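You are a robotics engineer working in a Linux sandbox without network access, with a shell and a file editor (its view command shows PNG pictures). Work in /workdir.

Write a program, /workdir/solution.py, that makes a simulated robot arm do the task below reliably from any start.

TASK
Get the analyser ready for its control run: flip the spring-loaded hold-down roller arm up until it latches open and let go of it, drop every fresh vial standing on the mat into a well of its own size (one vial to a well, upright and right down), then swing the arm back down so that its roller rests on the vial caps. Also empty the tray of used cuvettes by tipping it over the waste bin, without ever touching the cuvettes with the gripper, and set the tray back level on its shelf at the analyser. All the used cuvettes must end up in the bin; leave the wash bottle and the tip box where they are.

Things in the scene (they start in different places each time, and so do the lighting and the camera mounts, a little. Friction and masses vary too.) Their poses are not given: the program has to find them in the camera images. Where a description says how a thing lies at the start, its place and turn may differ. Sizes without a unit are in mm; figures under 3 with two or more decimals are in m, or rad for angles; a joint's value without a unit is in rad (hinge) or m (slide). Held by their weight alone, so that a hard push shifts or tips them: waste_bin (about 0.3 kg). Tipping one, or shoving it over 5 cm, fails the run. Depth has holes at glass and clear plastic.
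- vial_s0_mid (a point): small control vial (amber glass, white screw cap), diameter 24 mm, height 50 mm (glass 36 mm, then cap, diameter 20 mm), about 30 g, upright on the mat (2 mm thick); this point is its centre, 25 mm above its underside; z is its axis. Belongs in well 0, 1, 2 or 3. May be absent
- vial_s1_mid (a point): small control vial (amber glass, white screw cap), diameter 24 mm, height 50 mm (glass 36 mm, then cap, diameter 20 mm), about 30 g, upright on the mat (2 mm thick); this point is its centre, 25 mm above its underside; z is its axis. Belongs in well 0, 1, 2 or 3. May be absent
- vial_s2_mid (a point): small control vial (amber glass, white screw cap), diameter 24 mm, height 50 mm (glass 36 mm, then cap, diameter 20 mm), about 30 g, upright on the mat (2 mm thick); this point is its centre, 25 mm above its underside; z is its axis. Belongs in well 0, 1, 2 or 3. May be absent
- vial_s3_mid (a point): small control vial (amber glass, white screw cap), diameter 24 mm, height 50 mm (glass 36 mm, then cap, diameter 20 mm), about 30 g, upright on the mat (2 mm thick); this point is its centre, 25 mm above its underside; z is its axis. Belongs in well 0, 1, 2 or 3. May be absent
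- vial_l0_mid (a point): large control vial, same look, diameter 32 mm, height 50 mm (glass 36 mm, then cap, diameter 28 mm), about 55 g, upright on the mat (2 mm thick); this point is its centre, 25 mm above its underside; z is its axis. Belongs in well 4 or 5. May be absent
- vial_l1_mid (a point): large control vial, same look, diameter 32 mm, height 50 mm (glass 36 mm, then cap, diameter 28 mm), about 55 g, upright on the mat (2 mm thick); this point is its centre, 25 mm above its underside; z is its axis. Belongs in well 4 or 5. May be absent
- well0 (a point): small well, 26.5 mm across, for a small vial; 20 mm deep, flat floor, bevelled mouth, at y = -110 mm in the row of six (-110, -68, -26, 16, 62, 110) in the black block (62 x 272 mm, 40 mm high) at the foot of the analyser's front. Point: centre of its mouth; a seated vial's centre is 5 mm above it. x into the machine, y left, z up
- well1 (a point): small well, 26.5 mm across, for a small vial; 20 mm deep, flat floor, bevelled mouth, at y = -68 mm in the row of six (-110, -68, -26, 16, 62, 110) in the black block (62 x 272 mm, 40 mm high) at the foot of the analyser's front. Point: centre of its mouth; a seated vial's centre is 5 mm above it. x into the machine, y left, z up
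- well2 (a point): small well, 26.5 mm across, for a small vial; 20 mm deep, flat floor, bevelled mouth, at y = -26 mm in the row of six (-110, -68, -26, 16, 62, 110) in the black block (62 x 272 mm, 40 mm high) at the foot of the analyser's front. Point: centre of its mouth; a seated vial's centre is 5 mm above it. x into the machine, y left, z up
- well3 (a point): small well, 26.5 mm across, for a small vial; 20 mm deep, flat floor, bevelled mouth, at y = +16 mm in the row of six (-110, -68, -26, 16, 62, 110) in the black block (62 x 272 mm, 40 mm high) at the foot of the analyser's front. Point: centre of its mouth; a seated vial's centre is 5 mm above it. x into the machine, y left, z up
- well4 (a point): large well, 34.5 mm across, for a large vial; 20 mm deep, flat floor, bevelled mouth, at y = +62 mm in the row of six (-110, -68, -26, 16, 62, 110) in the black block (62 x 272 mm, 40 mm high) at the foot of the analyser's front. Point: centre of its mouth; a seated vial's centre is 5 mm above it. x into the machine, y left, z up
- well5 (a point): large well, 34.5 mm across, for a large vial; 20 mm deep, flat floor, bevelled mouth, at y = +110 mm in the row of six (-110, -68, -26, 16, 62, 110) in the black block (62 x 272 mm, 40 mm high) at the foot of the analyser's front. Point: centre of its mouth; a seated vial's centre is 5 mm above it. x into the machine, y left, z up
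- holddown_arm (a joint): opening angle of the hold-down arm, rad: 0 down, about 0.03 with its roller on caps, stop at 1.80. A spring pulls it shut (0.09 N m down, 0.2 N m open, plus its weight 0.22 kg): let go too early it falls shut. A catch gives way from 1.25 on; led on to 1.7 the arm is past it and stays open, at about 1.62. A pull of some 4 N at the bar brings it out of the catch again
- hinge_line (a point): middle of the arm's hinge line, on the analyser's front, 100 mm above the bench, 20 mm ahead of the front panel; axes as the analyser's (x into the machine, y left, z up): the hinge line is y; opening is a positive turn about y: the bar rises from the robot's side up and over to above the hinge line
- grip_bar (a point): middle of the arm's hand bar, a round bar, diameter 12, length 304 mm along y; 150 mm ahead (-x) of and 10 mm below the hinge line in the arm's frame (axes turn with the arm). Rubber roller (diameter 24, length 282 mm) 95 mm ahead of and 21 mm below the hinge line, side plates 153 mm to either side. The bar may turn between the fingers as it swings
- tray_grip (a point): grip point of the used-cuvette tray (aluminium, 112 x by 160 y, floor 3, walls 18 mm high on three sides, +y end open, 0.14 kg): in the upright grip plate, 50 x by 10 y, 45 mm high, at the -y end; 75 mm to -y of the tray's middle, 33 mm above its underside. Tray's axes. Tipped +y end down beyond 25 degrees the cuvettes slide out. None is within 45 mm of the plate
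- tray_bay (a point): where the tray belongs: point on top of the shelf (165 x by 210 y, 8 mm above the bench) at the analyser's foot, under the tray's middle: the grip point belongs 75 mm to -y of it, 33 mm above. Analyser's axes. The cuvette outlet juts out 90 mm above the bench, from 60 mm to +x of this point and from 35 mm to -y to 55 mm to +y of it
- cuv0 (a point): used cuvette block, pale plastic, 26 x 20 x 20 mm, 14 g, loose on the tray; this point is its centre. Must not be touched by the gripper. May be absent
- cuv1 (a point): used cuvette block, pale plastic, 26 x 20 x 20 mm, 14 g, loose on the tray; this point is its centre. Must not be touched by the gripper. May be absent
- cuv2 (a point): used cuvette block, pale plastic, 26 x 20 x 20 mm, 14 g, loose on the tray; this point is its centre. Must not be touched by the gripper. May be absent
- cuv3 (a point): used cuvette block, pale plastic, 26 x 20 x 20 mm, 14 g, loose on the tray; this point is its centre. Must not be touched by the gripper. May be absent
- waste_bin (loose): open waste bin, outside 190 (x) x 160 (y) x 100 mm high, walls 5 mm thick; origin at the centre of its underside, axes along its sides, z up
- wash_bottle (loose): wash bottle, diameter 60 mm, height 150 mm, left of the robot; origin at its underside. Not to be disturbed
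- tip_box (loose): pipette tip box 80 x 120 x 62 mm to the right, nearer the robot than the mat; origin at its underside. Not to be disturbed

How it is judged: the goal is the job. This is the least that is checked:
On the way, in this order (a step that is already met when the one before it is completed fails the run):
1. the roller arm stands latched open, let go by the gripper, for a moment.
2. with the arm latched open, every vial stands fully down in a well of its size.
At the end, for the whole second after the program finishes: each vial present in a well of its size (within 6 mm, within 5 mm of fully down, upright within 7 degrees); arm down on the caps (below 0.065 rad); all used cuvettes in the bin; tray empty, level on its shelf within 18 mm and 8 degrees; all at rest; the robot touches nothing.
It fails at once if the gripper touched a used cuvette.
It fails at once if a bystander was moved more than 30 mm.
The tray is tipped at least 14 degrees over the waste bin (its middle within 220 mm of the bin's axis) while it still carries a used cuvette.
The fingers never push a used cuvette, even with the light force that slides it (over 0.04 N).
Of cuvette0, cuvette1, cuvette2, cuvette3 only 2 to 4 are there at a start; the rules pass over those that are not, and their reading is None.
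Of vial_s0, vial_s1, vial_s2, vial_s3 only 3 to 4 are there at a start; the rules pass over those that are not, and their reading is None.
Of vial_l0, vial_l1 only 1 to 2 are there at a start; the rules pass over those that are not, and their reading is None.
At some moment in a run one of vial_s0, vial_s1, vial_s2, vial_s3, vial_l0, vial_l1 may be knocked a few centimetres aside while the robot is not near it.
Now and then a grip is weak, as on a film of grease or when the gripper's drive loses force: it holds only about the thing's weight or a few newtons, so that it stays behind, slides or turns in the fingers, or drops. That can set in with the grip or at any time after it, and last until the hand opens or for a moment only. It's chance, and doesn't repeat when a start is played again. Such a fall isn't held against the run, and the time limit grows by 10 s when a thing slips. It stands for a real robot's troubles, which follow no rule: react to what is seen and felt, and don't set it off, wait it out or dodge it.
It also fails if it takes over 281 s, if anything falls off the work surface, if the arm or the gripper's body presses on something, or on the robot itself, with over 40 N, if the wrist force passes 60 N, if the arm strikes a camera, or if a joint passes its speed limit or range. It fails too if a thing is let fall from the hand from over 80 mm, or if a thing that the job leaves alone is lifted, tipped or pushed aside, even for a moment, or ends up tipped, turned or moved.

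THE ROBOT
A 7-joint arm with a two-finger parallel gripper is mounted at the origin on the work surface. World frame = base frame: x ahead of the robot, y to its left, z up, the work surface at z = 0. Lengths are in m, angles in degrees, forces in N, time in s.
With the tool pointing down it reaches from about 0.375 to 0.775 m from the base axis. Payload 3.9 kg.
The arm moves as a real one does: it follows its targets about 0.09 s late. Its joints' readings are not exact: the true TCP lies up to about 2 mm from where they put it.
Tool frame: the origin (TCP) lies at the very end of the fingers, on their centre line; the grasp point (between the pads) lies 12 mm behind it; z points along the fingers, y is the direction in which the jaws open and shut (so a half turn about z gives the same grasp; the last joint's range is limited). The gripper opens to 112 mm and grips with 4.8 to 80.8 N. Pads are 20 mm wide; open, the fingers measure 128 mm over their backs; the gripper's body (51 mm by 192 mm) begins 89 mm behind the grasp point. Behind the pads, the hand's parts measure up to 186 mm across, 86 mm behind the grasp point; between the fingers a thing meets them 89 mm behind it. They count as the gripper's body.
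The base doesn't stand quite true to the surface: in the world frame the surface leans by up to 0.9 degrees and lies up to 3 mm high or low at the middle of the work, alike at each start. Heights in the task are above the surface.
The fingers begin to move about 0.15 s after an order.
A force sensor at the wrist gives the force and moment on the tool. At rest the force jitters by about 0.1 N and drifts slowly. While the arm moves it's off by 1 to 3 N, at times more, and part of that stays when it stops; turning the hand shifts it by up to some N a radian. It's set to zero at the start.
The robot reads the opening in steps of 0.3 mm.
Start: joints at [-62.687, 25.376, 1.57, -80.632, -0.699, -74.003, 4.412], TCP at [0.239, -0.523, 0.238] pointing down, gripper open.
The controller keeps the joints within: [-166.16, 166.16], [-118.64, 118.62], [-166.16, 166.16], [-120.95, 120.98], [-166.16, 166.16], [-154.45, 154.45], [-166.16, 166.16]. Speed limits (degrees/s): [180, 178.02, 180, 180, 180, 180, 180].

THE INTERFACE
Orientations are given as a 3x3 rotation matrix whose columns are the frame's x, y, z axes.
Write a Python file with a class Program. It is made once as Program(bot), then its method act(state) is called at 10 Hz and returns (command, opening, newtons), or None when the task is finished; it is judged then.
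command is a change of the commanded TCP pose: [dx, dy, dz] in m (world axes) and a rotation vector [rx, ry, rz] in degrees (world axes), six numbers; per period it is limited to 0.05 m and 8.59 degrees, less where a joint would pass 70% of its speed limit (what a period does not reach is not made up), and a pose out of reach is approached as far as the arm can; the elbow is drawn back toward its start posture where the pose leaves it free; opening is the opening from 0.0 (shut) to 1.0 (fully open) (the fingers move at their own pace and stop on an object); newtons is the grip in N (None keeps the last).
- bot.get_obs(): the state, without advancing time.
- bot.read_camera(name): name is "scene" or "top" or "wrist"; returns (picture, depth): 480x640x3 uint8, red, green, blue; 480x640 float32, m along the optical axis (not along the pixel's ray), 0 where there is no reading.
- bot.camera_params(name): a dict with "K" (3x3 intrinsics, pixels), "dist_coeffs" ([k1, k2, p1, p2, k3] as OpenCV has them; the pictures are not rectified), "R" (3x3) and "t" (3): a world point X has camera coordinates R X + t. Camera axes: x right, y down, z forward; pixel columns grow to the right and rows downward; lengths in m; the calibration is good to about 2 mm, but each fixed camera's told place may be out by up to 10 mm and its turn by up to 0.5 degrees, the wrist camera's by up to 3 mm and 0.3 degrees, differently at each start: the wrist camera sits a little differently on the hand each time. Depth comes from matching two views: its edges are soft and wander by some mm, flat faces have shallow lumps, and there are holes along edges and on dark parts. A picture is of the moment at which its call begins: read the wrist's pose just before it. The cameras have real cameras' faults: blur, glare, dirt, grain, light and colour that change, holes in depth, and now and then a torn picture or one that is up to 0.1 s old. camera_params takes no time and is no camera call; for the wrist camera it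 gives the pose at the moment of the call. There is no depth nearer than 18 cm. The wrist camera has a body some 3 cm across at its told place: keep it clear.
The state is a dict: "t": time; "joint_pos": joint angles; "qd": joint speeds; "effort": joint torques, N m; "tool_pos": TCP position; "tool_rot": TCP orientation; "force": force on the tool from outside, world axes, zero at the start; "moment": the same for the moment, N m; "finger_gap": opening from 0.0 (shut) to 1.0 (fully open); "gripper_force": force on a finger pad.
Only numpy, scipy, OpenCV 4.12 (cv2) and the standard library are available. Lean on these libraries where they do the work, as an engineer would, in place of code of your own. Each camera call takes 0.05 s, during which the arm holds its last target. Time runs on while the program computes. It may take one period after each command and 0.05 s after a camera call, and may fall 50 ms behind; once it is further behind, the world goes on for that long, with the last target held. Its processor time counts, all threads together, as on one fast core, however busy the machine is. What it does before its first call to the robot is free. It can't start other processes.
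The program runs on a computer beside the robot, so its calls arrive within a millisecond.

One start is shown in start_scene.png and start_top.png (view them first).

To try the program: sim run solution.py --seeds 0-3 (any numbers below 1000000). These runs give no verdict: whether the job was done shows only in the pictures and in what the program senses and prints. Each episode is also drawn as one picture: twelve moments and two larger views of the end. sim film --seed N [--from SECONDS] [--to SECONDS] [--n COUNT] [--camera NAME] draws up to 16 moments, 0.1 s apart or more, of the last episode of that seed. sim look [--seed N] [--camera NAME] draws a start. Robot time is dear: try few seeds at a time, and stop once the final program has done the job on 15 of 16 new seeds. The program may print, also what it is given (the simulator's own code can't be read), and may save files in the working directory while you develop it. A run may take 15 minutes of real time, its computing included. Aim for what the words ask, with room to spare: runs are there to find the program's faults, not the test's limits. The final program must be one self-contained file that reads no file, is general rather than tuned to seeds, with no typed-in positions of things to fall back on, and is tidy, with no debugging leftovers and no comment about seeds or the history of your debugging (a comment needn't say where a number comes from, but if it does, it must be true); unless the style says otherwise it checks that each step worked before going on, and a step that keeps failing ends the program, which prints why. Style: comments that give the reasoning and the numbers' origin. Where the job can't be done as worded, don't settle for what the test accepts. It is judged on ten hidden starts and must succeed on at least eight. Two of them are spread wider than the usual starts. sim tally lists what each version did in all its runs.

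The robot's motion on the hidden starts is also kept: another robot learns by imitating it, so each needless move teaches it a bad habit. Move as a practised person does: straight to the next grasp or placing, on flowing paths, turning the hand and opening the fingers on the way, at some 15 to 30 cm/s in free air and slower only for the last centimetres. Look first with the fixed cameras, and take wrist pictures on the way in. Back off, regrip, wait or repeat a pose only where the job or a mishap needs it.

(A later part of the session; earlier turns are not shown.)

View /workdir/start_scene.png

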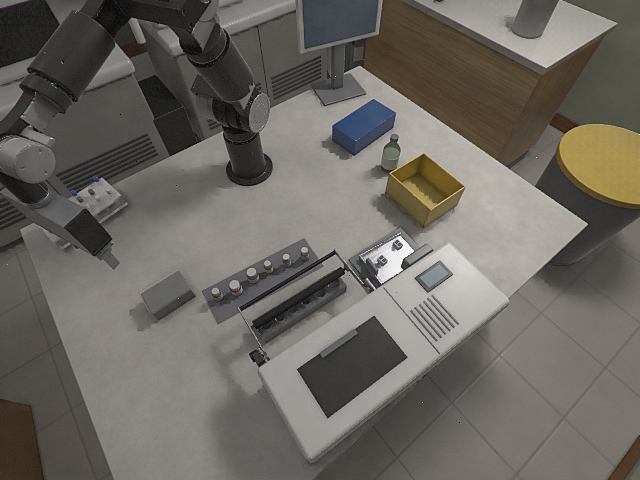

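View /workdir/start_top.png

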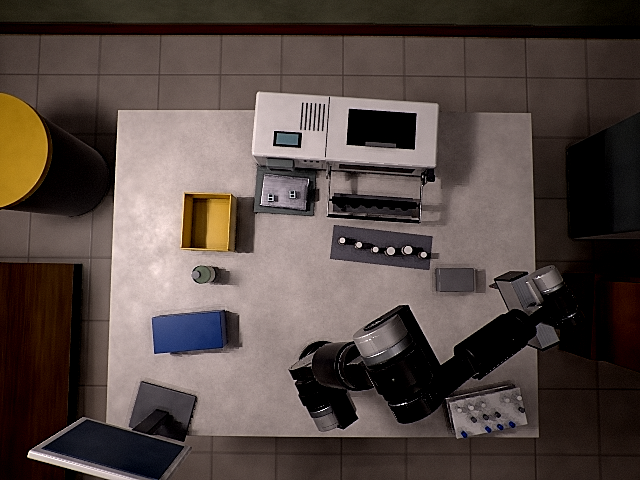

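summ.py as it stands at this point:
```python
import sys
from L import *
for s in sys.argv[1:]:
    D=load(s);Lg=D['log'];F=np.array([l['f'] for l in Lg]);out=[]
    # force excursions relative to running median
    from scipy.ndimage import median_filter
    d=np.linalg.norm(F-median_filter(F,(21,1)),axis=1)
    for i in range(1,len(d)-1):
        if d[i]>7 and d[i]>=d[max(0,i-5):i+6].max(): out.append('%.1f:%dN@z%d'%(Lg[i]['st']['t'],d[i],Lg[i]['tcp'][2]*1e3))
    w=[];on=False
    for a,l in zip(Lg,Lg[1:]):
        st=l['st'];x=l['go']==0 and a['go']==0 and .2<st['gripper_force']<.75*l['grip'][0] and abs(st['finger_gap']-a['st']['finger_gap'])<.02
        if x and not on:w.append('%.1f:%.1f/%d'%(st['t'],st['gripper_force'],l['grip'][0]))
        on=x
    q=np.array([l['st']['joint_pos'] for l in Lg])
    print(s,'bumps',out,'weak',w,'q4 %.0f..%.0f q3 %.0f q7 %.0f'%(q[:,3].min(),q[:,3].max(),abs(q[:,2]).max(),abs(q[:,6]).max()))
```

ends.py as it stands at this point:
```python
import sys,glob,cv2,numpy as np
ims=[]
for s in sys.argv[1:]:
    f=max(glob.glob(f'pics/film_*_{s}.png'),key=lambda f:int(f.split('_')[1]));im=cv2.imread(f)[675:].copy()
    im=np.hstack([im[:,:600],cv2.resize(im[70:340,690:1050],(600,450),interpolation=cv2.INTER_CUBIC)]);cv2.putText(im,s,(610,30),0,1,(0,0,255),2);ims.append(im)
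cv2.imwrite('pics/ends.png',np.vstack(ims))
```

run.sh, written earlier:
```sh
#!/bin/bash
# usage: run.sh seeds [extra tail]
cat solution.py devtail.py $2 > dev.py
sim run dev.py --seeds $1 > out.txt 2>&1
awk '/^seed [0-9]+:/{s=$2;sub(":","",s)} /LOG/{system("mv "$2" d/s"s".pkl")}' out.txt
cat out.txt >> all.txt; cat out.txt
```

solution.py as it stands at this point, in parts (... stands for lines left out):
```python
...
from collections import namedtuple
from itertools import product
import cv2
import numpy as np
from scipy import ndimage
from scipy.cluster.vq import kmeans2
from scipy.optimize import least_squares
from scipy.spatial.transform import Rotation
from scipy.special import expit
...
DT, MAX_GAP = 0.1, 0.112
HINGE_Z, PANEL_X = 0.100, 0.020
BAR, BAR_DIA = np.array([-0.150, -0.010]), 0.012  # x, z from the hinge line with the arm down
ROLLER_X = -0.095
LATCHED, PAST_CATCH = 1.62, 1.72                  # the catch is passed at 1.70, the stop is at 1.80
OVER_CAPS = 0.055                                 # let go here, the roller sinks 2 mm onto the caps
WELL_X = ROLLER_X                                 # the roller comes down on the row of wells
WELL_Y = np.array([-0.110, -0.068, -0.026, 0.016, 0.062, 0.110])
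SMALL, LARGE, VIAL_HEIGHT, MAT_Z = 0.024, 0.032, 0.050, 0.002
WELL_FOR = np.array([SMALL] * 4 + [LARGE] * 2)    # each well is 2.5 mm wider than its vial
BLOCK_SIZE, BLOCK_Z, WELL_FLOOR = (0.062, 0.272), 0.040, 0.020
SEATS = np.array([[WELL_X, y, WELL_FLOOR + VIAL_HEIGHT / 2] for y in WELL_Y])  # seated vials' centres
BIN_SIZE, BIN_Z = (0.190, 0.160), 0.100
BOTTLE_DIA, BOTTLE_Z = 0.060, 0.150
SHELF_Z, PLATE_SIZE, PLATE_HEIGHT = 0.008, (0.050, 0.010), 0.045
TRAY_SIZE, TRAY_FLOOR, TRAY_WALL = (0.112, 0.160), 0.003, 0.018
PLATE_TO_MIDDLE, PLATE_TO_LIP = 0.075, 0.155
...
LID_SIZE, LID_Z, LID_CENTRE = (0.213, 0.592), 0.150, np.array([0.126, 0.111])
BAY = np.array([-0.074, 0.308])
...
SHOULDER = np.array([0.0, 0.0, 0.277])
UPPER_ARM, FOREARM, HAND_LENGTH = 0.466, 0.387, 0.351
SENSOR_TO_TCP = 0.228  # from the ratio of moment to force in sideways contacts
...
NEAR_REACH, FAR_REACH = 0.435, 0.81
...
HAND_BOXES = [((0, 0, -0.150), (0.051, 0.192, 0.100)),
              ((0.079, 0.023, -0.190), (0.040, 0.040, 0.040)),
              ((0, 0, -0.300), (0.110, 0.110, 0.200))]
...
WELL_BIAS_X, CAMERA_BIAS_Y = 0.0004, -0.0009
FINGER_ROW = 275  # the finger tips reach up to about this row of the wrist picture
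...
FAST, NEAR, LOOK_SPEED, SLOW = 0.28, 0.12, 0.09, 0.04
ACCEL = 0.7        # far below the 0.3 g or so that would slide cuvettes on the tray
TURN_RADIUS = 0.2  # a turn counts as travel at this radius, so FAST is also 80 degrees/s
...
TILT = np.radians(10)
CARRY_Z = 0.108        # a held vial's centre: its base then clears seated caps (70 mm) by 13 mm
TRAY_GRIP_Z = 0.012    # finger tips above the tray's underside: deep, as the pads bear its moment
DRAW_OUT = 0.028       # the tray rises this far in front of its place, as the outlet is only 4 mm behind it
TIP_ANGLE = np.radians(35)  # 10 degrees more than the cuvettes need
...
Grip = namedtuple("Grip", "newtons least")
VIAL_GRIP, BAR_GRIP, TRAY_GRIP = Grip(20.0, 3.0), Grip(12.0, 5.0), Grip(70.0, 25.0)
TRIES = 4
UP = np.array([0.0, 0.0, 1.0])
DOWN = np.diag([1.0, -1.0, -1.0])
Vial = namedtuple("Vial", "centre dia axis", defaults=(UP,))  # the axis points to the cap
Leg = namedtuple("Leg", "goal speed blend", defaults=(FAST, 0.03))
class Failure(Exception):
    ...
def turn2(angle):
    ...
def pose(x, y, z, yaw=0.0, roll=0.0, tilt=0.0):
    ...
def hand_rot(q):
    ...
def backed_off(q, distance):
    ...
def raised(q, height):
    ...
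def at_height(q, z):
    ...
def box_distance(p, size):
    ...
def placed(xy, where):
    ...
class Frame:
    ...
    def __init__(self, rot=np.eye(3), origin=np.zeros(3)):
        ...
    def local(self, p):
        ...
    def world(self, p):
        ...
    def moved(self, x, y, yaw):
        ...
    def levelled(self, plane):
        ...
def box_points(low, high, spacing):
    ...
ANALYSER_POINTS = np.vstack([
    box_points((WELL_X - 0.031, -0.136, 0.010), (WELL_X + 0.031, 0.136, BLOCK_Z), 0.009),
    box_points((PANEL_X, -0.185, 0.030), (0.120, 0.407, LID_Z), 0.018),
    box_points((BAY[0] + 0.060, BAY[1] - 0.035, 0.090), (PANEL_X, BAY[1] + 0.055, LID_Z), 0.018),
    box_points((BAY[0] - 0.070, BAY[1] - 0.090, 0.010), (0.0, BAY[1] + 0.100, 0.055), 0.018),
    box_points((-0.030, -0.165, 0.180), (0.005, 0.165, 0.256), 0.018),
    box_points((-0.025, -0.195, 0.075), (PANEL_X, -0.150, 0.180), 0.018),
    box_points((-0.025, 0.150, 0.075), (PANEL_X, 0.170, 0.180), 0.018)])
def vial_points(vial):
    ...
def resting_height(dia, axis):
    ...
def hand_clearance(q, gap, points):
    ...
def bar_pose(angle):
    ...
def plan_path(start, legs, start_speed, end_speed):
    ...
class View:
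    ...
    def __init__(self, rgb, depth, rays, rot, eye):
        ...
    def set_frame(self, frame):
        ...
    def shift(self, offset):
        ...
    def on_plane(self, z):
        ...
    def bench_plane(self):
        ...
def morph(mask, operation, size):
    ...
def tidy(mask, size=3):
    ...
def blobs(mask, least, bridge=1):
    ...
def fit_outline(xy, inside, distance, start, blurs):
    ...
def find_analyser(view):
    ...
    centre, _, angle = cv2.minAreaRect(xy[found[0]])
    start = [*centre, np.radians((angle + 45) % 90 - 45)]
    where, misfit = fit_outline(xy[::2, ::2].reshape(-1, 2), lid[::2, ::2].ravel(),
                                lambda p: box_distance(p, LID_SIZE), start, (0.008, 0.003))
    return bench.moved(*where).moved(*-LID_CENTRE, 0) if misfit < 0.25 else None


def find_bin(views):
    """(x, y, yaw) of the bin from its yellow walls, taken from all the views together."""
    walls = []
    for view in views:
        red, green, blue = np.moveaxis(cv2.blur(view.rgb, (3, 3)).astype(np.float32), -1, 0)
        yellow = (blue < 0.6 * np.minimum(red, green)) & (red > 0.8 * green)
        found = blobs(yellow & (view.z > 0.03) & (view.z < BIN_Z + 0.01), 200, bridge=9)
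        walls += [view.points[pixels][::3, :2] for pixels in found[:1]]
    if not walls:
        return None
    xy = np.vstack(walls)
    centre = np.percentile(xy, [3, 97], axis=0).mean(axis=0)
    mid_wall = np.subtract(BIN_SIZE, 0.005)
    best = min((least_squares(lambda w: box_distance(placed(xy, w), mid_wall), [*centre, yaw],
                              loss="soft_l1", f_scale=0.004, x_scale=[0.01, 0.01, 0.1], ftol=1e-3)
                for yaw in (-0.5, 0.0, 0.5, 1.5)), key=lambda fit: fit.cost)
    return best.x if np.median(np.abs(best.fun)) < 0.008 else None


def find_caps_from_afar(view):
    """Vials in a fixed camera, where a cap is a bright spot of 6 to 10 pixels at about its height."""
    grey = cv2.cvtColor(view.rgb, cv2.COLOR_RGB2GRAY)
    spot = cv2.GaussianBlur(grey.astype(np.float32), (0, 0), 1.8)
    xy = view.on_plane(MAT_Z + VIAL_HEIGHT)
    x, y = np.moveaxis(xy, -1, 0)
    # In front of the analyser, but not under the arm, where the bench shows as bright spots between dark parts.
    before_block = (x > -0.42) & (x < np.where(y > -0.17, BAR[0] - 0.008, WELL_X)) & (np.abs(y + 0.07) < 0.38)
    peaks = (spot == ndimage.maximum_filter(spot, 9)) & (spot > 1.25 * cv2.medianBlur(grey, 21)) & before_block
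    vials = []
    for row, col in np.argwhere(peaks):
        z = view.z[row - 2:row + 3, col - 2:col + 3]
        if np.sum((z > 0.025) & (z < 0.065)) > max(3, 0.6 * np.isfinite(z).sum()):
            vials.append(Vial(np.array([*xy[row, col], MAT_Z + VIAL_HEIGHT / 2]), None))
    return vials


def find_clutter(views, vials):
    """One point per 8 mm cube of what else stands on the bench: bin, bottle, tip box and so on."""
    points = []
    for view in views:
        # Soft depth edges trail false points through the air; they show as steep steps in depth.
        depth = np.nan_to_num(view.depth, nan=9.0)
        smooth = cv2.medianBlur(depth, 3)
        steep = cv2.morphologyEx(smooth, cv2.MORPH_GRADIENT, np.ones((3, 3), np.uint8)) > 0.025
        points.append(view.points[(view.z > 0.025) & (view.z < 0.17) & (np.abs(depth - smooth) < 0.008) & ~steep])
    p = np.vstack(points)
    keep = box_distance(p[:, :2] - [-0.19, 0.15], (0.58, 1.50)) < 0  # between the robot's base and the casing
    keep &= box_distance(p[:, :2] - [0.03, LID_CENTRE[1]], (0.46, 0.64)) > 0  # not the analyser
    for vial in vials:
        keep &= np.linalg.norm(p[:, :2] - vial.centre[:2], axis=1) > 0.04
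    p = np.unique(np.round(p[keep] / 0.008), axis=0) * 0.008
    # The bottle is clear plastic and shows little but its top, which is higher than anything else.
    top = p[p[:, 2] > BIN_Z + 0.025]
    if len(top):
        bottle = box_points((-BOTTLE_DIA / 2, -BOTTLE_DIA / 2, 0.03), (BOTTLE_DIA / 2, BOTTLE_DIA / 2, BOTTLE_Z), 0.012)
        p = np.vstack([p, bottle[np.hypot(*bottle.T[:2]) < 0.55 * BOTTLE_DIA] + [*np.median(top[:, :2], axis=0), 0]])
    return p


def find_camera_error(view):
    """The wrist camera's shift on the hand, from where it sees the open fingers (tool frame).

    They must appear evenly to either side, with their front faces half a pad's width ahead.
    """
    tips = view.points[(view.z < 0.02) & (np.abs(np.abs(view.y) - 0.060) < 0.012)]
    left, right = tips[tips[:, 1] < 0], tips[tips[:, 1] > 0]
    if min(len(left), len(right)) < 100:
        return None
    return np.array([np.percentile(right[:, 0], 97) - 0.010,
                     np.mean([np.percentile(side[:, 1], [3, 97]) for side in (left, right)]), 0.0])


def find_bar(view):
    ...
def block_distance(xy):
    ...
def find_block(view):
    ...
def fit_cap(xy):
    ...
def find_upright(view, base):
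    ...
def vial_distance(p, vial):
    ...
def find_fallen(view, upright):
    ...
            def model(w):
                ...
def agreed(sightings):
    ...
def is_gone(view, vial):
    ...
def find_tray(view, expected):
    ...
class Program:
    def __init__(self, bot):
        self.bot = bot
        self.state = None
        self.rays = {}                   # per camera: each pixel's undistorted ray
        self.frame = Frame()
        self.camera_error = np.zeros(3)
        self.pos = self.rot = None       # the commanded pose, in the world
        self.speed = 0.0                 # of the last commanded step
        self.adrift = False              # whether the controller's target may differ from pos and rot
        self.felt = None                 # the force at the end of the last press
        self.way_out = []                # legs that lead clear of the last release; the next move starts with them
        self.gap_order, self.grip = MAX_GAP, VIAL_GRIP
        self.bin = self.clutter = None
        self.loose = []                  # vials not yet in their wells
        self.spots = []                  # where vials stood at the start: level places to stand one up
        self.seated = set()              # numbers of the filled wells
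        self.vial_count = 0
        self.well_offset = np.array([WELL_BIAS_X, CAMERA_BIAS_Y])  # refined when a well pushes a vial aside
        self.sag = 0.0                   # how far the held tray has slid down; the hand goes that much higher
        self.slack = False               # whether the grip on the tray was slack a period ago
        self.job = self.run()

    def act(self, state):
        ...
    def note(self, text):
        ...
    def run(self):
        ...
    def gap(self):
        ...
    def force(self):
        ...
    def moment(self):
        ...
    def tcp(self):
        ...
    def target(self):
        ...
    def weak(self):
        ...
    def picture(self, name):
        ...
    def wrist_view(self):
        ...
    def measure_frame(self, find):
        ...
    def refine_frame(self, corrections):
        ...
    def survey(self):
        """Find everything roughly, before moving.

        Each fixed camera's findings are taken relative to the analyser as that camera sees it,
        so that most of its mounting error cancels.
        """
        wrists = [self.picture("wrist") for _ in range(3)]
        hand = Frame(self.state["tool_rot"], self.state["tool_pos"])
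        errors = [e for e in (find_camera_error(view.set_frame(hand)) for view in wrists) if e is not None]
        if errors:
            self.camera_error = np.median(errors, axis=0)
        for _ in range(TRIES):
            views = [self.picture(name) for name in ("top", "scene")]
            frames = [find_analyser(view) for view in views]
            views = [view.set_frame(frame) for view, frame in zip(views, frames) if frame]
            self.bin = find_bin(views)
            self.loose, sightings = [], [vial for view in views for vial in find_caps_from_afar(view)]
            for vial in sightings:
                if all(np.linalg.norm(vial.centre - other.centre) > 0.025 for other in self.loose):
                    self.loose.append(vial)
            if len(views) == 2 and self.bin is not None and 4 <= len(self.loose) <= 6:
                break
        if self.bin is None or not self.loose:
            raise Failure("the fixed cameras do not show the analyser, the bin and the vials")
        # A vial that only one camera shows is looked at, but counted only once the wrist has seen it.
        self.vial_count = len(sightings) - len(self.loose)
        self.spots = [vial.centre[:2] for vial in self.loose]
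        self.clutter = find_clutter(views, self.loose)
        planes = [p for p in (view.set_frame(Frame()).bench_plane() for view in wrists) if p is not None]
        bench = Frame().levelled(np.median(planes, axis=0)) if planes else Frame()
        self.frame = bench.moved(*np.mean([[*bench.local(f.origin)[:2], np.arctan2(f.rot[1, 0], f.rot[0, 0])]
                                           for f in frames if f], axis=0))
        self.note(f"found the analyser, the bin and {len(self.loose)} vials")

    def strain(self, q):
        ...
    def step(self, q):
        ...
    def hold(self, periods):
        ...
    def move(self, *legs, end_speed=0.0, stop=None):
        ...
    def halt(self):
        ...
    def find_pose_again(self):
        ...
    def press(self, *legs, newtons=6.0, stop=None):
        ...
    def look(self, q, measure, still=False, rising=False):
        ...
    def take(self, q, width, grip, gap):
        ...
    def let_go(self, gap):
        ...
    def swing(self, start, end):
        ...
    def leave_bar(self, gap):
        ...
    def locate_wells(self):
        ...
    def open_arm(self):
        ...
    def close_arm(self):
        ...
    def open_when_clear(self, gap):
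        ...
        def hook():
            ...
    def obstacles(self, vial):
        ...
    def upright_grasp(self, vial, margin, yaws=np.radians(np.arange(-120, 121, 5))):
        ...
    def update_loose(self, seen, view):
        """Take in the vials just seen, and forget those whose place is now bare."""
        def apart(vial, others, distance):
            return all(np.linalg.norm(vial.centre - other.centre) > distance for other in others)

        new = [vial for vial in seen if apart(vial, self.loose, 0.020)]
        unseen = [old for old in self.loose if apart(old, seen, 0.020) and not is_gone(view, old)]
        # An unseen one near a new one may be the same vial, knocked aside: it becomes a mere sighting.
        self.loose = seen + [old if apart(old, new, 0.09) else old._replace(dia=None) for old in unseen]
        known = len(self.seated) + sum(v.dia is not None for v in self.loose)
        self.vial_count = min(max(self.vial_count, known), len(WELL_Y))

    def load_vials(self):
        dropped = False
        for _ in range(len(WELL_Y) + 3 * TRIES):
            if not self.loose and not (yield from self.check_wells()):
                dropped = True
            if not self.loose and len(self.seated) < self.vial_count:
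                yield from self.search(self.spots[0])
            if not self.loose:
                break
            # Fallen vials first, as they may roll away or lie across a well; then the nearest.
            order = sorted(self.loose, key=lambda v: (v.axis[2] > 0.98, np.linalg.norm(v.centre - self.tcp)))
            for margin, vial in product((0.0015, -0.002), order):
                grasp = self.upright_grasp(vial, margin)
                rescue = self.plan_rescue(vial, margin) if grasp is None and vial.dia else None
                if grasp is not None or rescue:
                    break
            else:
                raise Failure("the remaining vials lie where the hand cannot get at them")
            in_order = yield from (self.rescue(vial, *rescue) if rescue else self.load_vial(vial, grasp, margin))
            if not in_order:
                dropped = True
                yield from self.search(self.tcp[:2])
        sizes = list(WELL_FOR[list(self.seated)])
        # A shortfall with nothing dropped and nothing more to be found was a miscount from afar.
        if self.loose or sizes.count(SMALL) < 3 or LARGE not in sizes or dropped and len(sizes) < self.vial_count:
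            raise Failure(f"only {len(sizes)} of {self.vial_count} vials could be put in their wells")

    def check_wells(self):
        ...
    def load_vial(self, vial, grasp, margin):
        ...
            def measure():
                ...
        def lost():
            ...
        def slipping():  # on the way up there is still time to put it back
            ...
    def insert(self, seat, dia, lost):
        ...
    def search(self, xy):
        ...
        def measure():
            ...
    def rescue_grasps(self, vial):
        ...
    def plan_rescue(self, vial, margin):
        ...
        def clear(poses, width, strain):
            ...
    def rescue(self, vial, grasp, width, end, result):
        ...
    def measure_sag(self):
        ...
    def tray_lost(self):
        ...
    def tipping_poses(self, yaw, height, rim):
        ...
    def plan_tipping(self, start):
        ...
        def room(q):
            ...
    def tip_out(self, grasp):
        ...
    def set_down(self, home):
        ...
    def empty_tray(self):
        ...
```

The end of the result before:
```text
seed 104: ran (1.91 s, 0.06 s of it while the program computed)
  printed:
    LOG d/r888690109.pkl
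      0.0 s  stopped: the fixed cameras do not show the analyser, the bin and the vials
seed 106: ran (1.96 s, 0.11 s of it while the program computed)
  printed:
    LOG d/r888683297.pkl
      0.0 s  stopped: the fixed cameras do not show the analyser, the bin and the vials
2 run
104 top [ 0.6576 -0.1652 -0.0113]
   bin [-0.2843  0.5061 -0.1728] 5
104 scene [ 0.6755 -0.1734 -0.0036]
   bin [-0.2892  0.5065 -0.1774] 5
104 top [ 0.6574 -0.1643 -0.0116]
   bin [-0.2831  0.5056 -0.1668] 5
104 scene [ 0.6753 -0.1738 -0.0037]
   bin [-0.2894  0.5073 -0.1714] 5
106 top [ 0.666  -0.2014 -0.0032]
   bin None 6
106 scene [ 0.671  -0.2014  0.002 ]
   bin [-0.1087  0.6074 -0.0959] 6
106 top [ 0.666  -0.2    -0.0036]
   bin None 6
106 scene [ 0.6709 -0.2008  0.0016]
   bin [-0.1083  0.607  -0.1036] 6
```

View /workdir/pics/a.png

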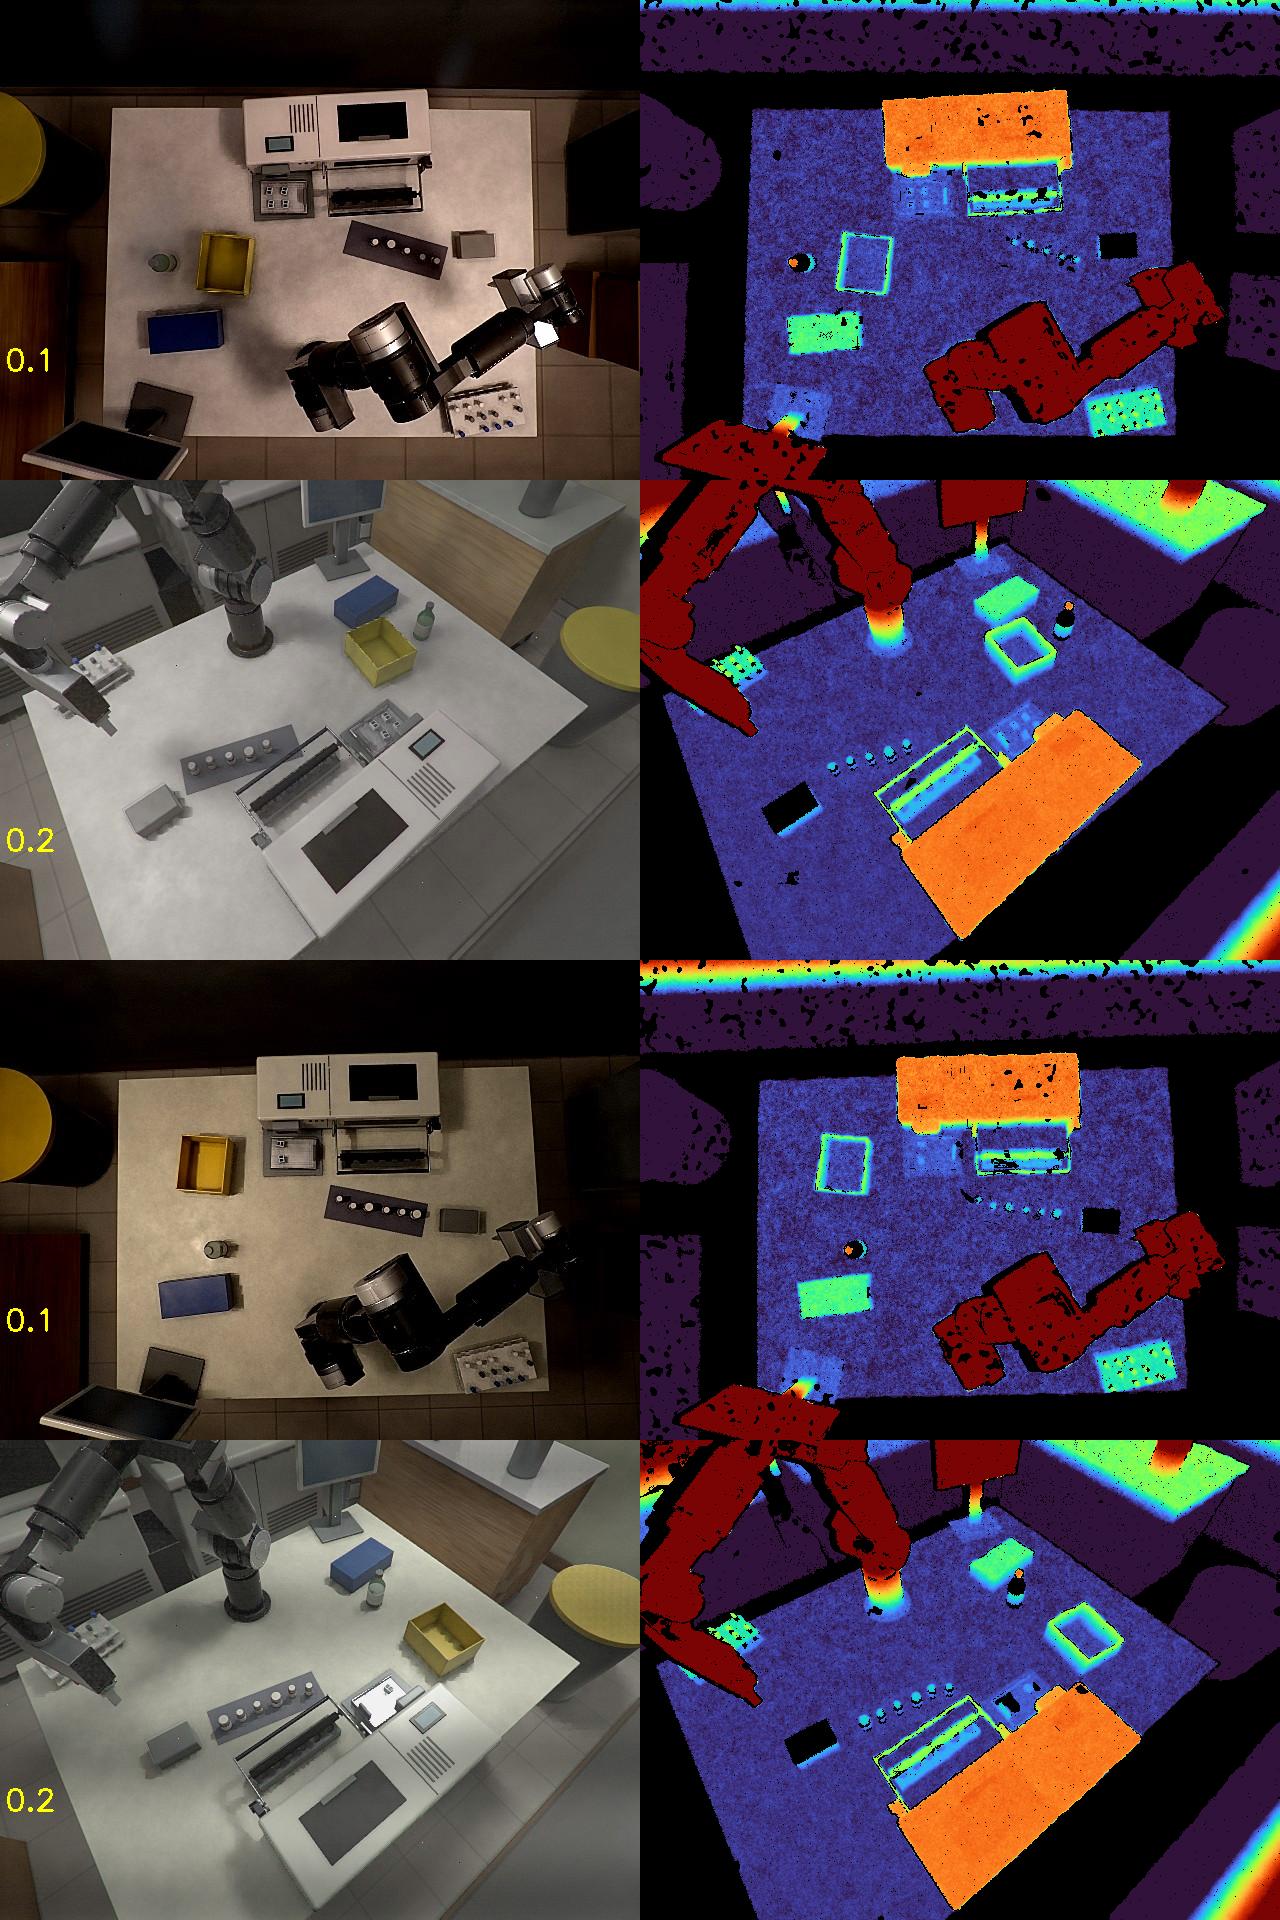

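```bash
cd /workdir && cat > e14.py <<'E'
exec(open('ed.py').read())
span("def find_bin(views)","def find_caps_from_afar","")
rep('''def find_camera_error(view):''','''def find_bin(clutter):
    """(x, y, yaw) of the bin, by shape, as colours change with the light: walls all round, nothing inside."""
    xy = clutter[(clutter[:, 2] > BIN_Z / 2) & (clutter[:, 2] < BIN_Z + 0.015), :2]
    if not len(xy):
        return None
    low, mid_wall = xy.min(axis=0), np.subtract(BIN_SIZE, 0.005)
    cells = np.round((xy - low) / CELL).astype(int)
    plan = np.zeros(cells.max(axis=0) + 1, np.float32)
    plan[tuple(cells.T)] = 1
    offsets = np.moveaxis(np.mgrid[-16:17, -16:17], 0, -1) * CELL
    matches = []
    for yaw in np.radians(np.arange(-90, 90, 6)):
        distance = box_distance(offsets @ turn2(yaw), mid_wall)
        wall, inside = np.abs(distance) < CELL / 2, distance < -0.025
        score = cv2.filter2D(plan, -1, wall / wall.sum() - inside / inside.sum(), borderType=cv2.BORDER_CONSTANT)
        matches.append((score.max(), *low + CELL * np.array(np.unravel_index(score.argmax(), score.shape)), yaw))
    score, *start = max(matches)
    if score < 0.5:
        return None
    xy = xy[np.abs(box_distance(placed(xy, start), mid_wall)) < 0.02]
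    return least_squares(lambda w: box_distance(placed(xy, w), mid_wall), start,
                         loss="soft_l1", f_scale=0.004, x_scale=[0.01, 0.01, 0.1], ftol=1e-3).x


def find_camera_error(view):''')
rep('"""One point per 8 mm cube of what','"""One point per CELL-sized cube of what')
rep("np.round(p[keep] / 0.008), axis=0) * 0.008","np.round(p[keep] / CELL), axis=0) * CELL")
rep("TRIES = 4\n","CELL = 0.008  # grid for the things standing about: some two pixels of a fixed camera\nTRIES = 4\n")
rep('''            self.bin = find_bin(views)
''','''            if not views:
                continue
''')
rep('''            if len(views) == 2 and self.bin''','''            self.clutter = find_clutter(views, self.loose)
            self.bin = find_bin(self.clutter)
            if len(views) == 2 and self.bin''')
rep('''        self.clutter = find_clutter(views, self.loose)
        planes''','''        planes''')
rep('''            frames = [find_analyser(view) for view in views]
            views = [view.set_frame(frame) for view, frame in zip(views, frames) if frame]
            if not views:
                continue
''','''            found = [(view, frame) for view in views if (frame := find_analyser(view))]
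            if not found:
                continue
            views, frames = [view.set_frame(frame) for view, frame in found], [frame for _, frame in found]
''')
rep("for f in frames if f], axis=0))","for f in frames], axis=0))")
save()
E
python3 e14.py; cat > t8.py <<'E'
import pickle,glob,time,numpy as np,solution as S
np.set_printoptions(suppress=True,precision=3,linewidth=200)
for f in sorted(glob.glob('sv/*.pkl')):
    d=pickle.load(open(f,'rb'));c=d['clutter'];c=c[S.box_distance(c[:,:2]-[-.19,.15],(.58,1.5))<0];t=time.process_time();b=S.find_bin(c);print(f,(b-d['bin'])*[1e3,1e3,57.3],round(time.process_time()-t,3))
E
python3 t8.py
cat > exp6.py <<'E'
_Q=Program
class Program(_Q):
    def _w(s,k,x): pass
    def picture(s,n):
        v=super().picture(n); s.__dict__.setdefault('br',{})[n]=(int(np.median(v.rgb)),int(100*np.isnan(v.depth).mean())); s.np=getattr(s,'np',0)+1; return v
    def run(s):
        s.pos, s.rot = s.state["tool_pos"], s.state["tool_rot"]
        s.survey(); n=s.np; b=dict(s.br); top=s.clutter[s.clutter[:,2]>.125]
        f=yield from s.look(raised(bar_pose(0), 0.07), lambda: s.measure_frame(find_bar))
        print('RES pics',n,'vials',len(s.loose),s.vial_count,'bin',s.bin.round(3),'bottle',len(top),np.ptp(top,axis=0)[:2].round(2) if len(top) else 0,'cam',(s.camera_error[:2]*1e3).round(1),b,s.br['wrist'],'bar',len(f),(np.median(f,axis=0)[2:]*1e3).round(0) if f else None)
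E
cat solution.py devtail.py exp6.py > dev.py; sim run dev.py --seeds 104,106,200-229 > out.txt 2>&1; rm -f d/r*.pkl; awk '/^seed [0-9]+:/{s=$2} /RES|stopped|Error/{print s,$0}' out.txt
```

```text
sv/22.pkl [ 0.457 -0.074 -0.572] 0.04
sv/30.pkl [-1.302 -0.389 -0.157] 0.032
sv/31.pkl [-0.751 -0.811 -0.716] 0.036
sv/32.pkl [ 0.493 -0.416  0.48 ] 0.039
sv/33.pkl [-1.189  0.252 -0.114] 0.036
sv/34.pkl [-0.725 -0.482  0.183] 0.036
sv/35.pkl [-1.802  0.299 -0.076] 0.035
sv/36.pkl [-0.678 -0.393 -0.621] 0.04
sv/37.pkl [-0.509 -0.19  -0.093] 0.032
sv/38.pkl [-0.982  0.162 -0.141] 0.039
sv/39.pkl [ 0.459 -0.648 -0.056] 0.033
sv/40.pkl [-2.334 -0.264 -0.778] 0.031
sv/41.pkl [-0.255 -0.486  0.167] 0.04
sv/42.pkl [-1.154 -0.51   0.191] 0.037
sv/43.pkl [-4.702  1.53  -1.598] 0.037
sv/44.pkl [-1.033  1.996 -0.361] 0.042
sv/45.pkl [-0.487  0.091 -0.119] 0.036
sv/46.pkl [-2.077  0.499  0.562] 0.034
sv/47.pkl [-2.063 -0.599 -0.39 ] 0.033
sv/48.pkl [-1.343  1.851 -0.06 ] 0.046
sv/49.pkl [-0.798  1.     0.025] 0.047
sv/50.pkl [-1.193  0.107  0.285] 0.041
sv/51.pkl [-2.007  0.802 -0.079] 0.041
sv/52.pkl [-3.702 -0.147 -0.217] 0.04
104:     RES pics 5 vials 5 5 bin [-0.289  0.506 -0.176] bottle 126 [0.06 0.06] cam [-1.5 -0.9] {'wrist': (108, 34), 'top': (40, 9), 'scene': (96, 6)} (114, 34) bar 3 [-1.  2.  0. -2.]
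106:     RES pics 5 vials 6 6 bin [-0.108  0.606 -0.104] bottle 124 [0.06 0.06] cam [0.6 0. ] {'wrist': (120, 34), 'top': (20, 10), 'scene': (94, 7)} (117, 35) bar 3 [-3.  2.  0. -6.]
200:     RES pics 5 vials 6 6 bin [-0.139  0.591 -0.039] bottle 125 [0.06 0.06] cam [ 1.  -1.2] {'wrist': (152, 35), 'top': (70, 7), 'scene': (99, 6)} (149, 36) bar 3 [-3.  1.  0. -3.]
201:     RES pics 5 vials 6 6 bin [-0.261  0.545 -0.16 ] bottle 128 [0.06 0.06] cam [-0.4 -0.6] {'wrist': (120, 34), 'top': (95, 7), 'scene': (98, 6)} (128, 35) bar 3 [-1. -3.  0. -2.]
202:     RES pics 5 vials 4 4 bin [-0.121  0.555 -0.06 ] bottle 124 [0.06 0.06] cam [-2.1 -1.6] {'wrist': (130, 32), 'top': (52, 8), 'scene': (99, 6)} (119, 33) bar 3 [-1. -4.  0. -5.]
203:     RES pics 5 vials 5 1 bin [-0.253  0.583  0.132] bottle 122 [0.06 0.06] cam [-0.5 -0.1] {'wrist': (120, 34), 'top': (70, 7), 'scene': (155, 11)} (125, 35) bar 3 [-2. -5.  0. -6.]
204:     RES pics 5 vials 6 6 bin [-0.185  0.594  0.111] bottle 128 [0.06 0.06] cam [-0.2 -1. ] {'wrist': (91, 33), 'top': (82, 8), 'scene': (124, 6)} (85, 36) bar 3 [-3. -5.  0.  3.]
205:     RES pics 5 vials 6 6 bin [-0.297  0.475 -0.051] bottle 127 [0.06 0.06] cam [ 2.5 -1.6] {'wrist': (101, 35), 'top': (80, 8), 'scene': (154, 10)} (119, 36) bar 3 [-2.  2.  0. -5.]
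206:     RES pics 5 vials 6 6 bin [-0.146  0.535  0.02 ] bottle 124 [0.06 0.06] cam [ 1.3 -0.8] {'wrist': (96, 35), 'top': (75, 7), 'scene': (97, 6)} (100, 37) bar 3 [-2.  3.  0.  1.]
207:     RES pics 5 vials 5 5 bin [-0.124  0.695  0.006] bottle 125 [0.06 0.06] cam [ 2.7 -2.3] {'wrist': (134, 35), 'top': (29, 10), 'scene': (113, 6)} (135, 36) bar 3 [-2.  6.  0. -4.]
208:     RES pics 5 vials 4 3 bin [-0.164  0.616  0.034] bottle 128 [0.06 0.06] cam [1.  1.2] {'wrist': (82, 34), 'top': (72, 8), 'scene': (99, 7)} (101, 35) bar 3 [-1. -2.  0. -2.]
209:     RES pics 5 vials 5 5 bin [-0.298  0.478  0.144] bottle 121 [0.06 0.06] cam [ 0.2 -0.8] {'wrist': (134, 32), 'top': (79, 8), 'scene': (105, 6)} (126, 34) bar 3 [-2. -0.  0. -6.]
210:     RES pics 5 vials 5 5 bin [-0.288  0.374 -0.147] bottle 125 [0.06 0.06] cam [-1.1  1.4] {'wrist': (109, 33), 'top': (67, 8), 'scene': (112, 6)} (95, 33) bar 3 [-3.  2.  0. -2.]
211:     RES pics 5 vials 6 6 bin [-0.073  0.575  0.103] bottle 128 [0.06 0.06] cam [ 1.2 -0.7] {'wrist': (107, 35), 'top': (82, 7), 'scene': (96, 6)} (107, 36) bar 3 [ -2.   8.   0. -12.]
212:     RES pics 5 vials 6 6 bin [-0.06   0.589  0.02 ] bottle 127 [0.06 0.06] cam [-2.7 -1.7] {'wrist': (90, 31), 'top': (85, 8), 'scene': (102, 6)} (82, 35) bar 3 [-3.  1.  0.  3.]
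213:     RES pics 5 vials 5 5 bin [-0.192  0.548 -0.074] bottle 127 [0.06 0.06] cam [-1.  -0.1] {'wrist': (182, 33), 'top': (59, 8), 'scene': (110, 6)} (165, 34) bar 3 [-2.  1.  0. -9.]
214:     RES pics 5 vials 5 5 bin [-0.163  0.632  0.059] bottle 128 [0.06 0.06] cam [0.7 0.2] {'wrist': (196, 41), 'top': (149, 8), 'scene': (117, 6)} (235, 36) bar 3 [-1. -0.  0. -5.]
215:     RES pics 5 vials 5 5 bin [-0.197  0.603 -0.121] bottle 124 [0.06 0.06] cam [ 0.8 -0.5] {'wrist': (107, 35), 'top': (82, 8), 'scene': (120, 6)} (103, 36) bar 3 [-3. -1.  0.  6.]
216:     RES pics 5 vials 5 5 bin [-0.138  0.566 -0.088] bottle 122 [0.06 0.06] cam [1.4 1.1] {'wrist': (78, 34), 'top': (42, 9), 'scene': (106, 6)} (71, 37) bar 3 [-3.  2.  0. -5.]
217:     RES pics 5 vials 5 5 bin [-0.313  0.538  0.04 ] bottle 124 [0.06 0.06] cam [-0.7  0.6] {'wrist': (116, 34), 'top': (65, 9), 'scene': (112, 7)} (131, 34) bar 3 [-3. -4.  0. -3.]
218:     RES pics 5 vials 5 5 bin [-0.111  0.547  0.029] bottle 131 [0.06 0.06] cam [0.4 1.2] {'wrist': (166, 34), 'top': (67, 8), 'scene': (104, 6)} (150, 35) bar 3 [-1.  1.  0. -9.]
219:     RES pics 5 vials 6 5 bin [-0.292  0.586  0.   ] bottle 123 [0.06 0.06] cam [0.5 0.1] {'wrist': (152, 33), 'top': (82, 7), 'scene': (131, 9)} (158, 34) bar 3 [-2.  3.  0. -9.]
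220:     RES pics 5 vials 4 4 bin [-0.188  0.628 -0.107] bottle 128 [0.06 0.06] cam [ 0.7 -2.4] {'wrist': (132, 34), 'top': (64, 8), 'scene': (109, 6)} (150, 35) bar 3 [-2. -6.  0. -2.]
221:     RES pics 5 vials 6 6 bin [-0.171  0.715  0.015] bottle 126 [0.06 0.06] cam [ 1.2 -0.7] {'wrist': (111, 34), 'top': (34, 9), 'scene': (88, 6)} (99, 40) bar 3 [-2. -1.  0.  2.]
222:     RES pics 5 vials 5 5 bin [-0.085  0.586 -0.127] bottle 127 [0.06 0.06] cam [-1.7  1.7] {'wrist': (132, 32), 'top': (72, 8), 'scene': (108, 6)} (123, 34) bar 3 [-0. -3.  0. -8.]
223:     RES pics 5 vials 5 5 bin [-0.333  0.459  0.022] bottle 127 [0.06 0.06] cam [-1.7  0. ] {'wrist': (115, 33), 'top': (54, 9), 'scene': (97, 6)} (111, 34) bar 3 [-3. -5.  0. -2.]
224:     RES pics 5 vials 4 4 bin [-0.227  0.566  0.102] bottle 127 [0.06 0.06] cam [-1.5  1.6] {'wrist': (126, 33), 'top': (162, 8), 'scene': (121, 6)} (116, 34) bar 3 [-2.  5.  0. -7.]
225:     RES pics 5 vials 5 5 bin [-0.207  0.611  0.01 ] bottle 123 [0.06 0.06] cam [-1.   1.6] {'wrist': (91, 33), 'top': (57, 9), 'scene': (125, 6)} (82, 35) bar 3 [-2. -5.  0.  7.]
226:     RES pics 5 vials 4 4 bin [-0.198  0.603 -0.169] bottle 122 [0.06 0.06] cam [-1.6 -0.1] {'wrist': (132, 32), 'top': (79, 9), 'scene': (105, 6)} (147, 35) bar 3 [-1. -8.  0. -3.]
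227:     RES pics 5 vials 4 4 bin [-0.285  0.509 -0.023] bottle 122 [0.06 0.06] cam [-0.4  1.1] {'wrist': (89, 34), 'top': (67, 8), 'scene': (118, 6)} (88, 35) bar 3 [-2.  6.  0.  3.]
228:     RES pics 5 vials 4 4 bin [-0.157  0.573  0.018] bottle 128 [0.06 0.06] cam [ 2.  -1.9] {'wrist': (134, 31), 'top': (62, 8), 'scene': (109, 6)} (153, 35) bar 3 [-3.  3.  0.  2.]
229:     RES pics 5 vials 5 5 bin [-0.27   0.544 -0.022] bottle 122 [0.06 0.06] cam [-1.9  1.9] {'wrist': (117, 33), 'top': (95, 7), 'scene': (103, 6)} (118, 34) bar 3 [-1. -6.  0. -9.]
```

```bash
cd /workdir && cat > e15.py <<'E'
exec(open('ed.py').read())
rep('''        if self.bin is None or not self.loose:
            raise Failure("the fixed cameras do not show the analyser, the bin and the vials")
        # A vial that only one camera shows is looked at, but counted only once the wrist has seen it.
        self.vial_count = len(sightings) - len(self.loose)
''','''        if self.bin is None:
            raise Failure("the fixed cameras do not show the analyser and the bin")
        # A vial that only one camera shows is looked at, but counted only once the wrist has seen it.
        # Those that glare hides from both are found by the wrist, as there are at least four.
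        self.vial_count = max(4, len(sightings) - len(self.loose))
''')
rep('''            if not self.loose and not (yield from self.check_wells()):''','''            if self.seated and not self.loose and not (yield from self.check_wells()):''')
rep("yield from self.search(self.spots[0])","yield from self.search(self.tcp[:2])")
rep('''        unseen = [old for''','''        self.spots += [vial.centre[:2] for vial in new if vial.axis[2] > 0.98 and vial.centre[2] < BLOCK_Z]
        unseen = [old for''')
rep("# where vials stood at the start: level places to stand one up","# where vials have stood on the bench: level places to stand one up")
save()
E
python3 e15.py; ./run.sh 214,216,210,203| grep -v "vial in\|drawn\|printed"; python3 ins.py 214 216 210 203 | grep -v clean; python3 summ.py 214 216 210 203; python3 ends.py 214 216 210 203; sim tally | tail -2
```

View /workdir/pics/ends.png

```text
seed 214: ran (58.85 s, 0.1 s of it while the program computed)
  peaks (forces smoothed over 0.04 s; joint_speed as a share of its limit): {'wrist_N': 12.28, 'joint_speed': 0.51}
    LOG d/r204180345.pkl
      0.0 s  found the analyser, the bin and 5 vials
      9.1 s  the arm is latched open
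     45.6 s  the arm is down
     57.5 s  the tray is empty and back on its shelf
     57.5 s  done
seed 216: stopped at 31.82 s: the force at the wrist passed 60 N (31.82 s, 0.1 s of it while the program computed)
  peaks (forces smoothed over 0.04 s; joint_speed as a share of its limit): {'wrist_N': 77.77, 'joint_speed': 0.47}
    LOG d/r203561299.pkl
      0.0 s  found the analyser, the bin and 5 vials
      9.0 s  the arm is latched open
seed 210: ran (66.02 s, 0.07 s of it while the program computed)
  peaks (forces smoothed over 0.04 s; joint_speed as a share of its limit): {'wrist_N': 11.19, 'joint_speed': 0.65}
    LOG d/r204042045.pkl
      0.0 s  found the analyser, the bin and 5 vials
      9.2 s  the arm is latched open
     48.8 s  the arm is down
     64.7 s  the tray is empty and back on its shelf
     64.7 s  done
seed 203: ran (60.85 s, 0.1 s of it while the program computed)
  peaks (forces smoothed over 0.04 s; joint_speed as a share of its limit): {'wrist_N': 22.0, 'joint_speed': 0.47}
    LOG d/r203535695.pkl
      0.0 s  found the analyser, the bin and 5 vials
      9.0 s  the arm is latched open
     47.6 s  the arm is down
     59.5 s  the tray is empty and back on its shelf
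     59.5 s  done
4 run
seed 214
seed 216
 t 28.1 w2 yaw  85 ah  0.4 gz 27.1 trk x [1.7 1.1 0.6 0.3] vial@mouth x  1.6 y -1.2 contact z52 F[-1.  3. 19.] end z52 x2.3 y-1.5
seed 210
seed 203
214 bumps ['43.5:9N@z234'] weak ['17.6:14.9/20'] q4 -118..-59 q3 16 q7 104
216 bumps ['5.7:7N@z241', '29.0:40N@z52'] weak ['27.6:11.2/20'] q4 -119..-51 q3 16 q7 109
210 bumps ['5.1:7N@z152', '46.4:10N@z233'] weak ['52.9:24.4/70'] q4 -119..-56 q3 16 q7 92
203 bumps ['6.1:8N@z243', '45.0:9N@z234', '47.4:22N@z86'] weak [] q4 -118..-50 q3 12 q7 83
version 28, dev.py: 4 runs, on seeds 203,210,214,216; peak wrist force 78 N, highest fall 69 mm, largest shift of a thing to be left alone 0 mm
The program as it stands hasn't run.
```

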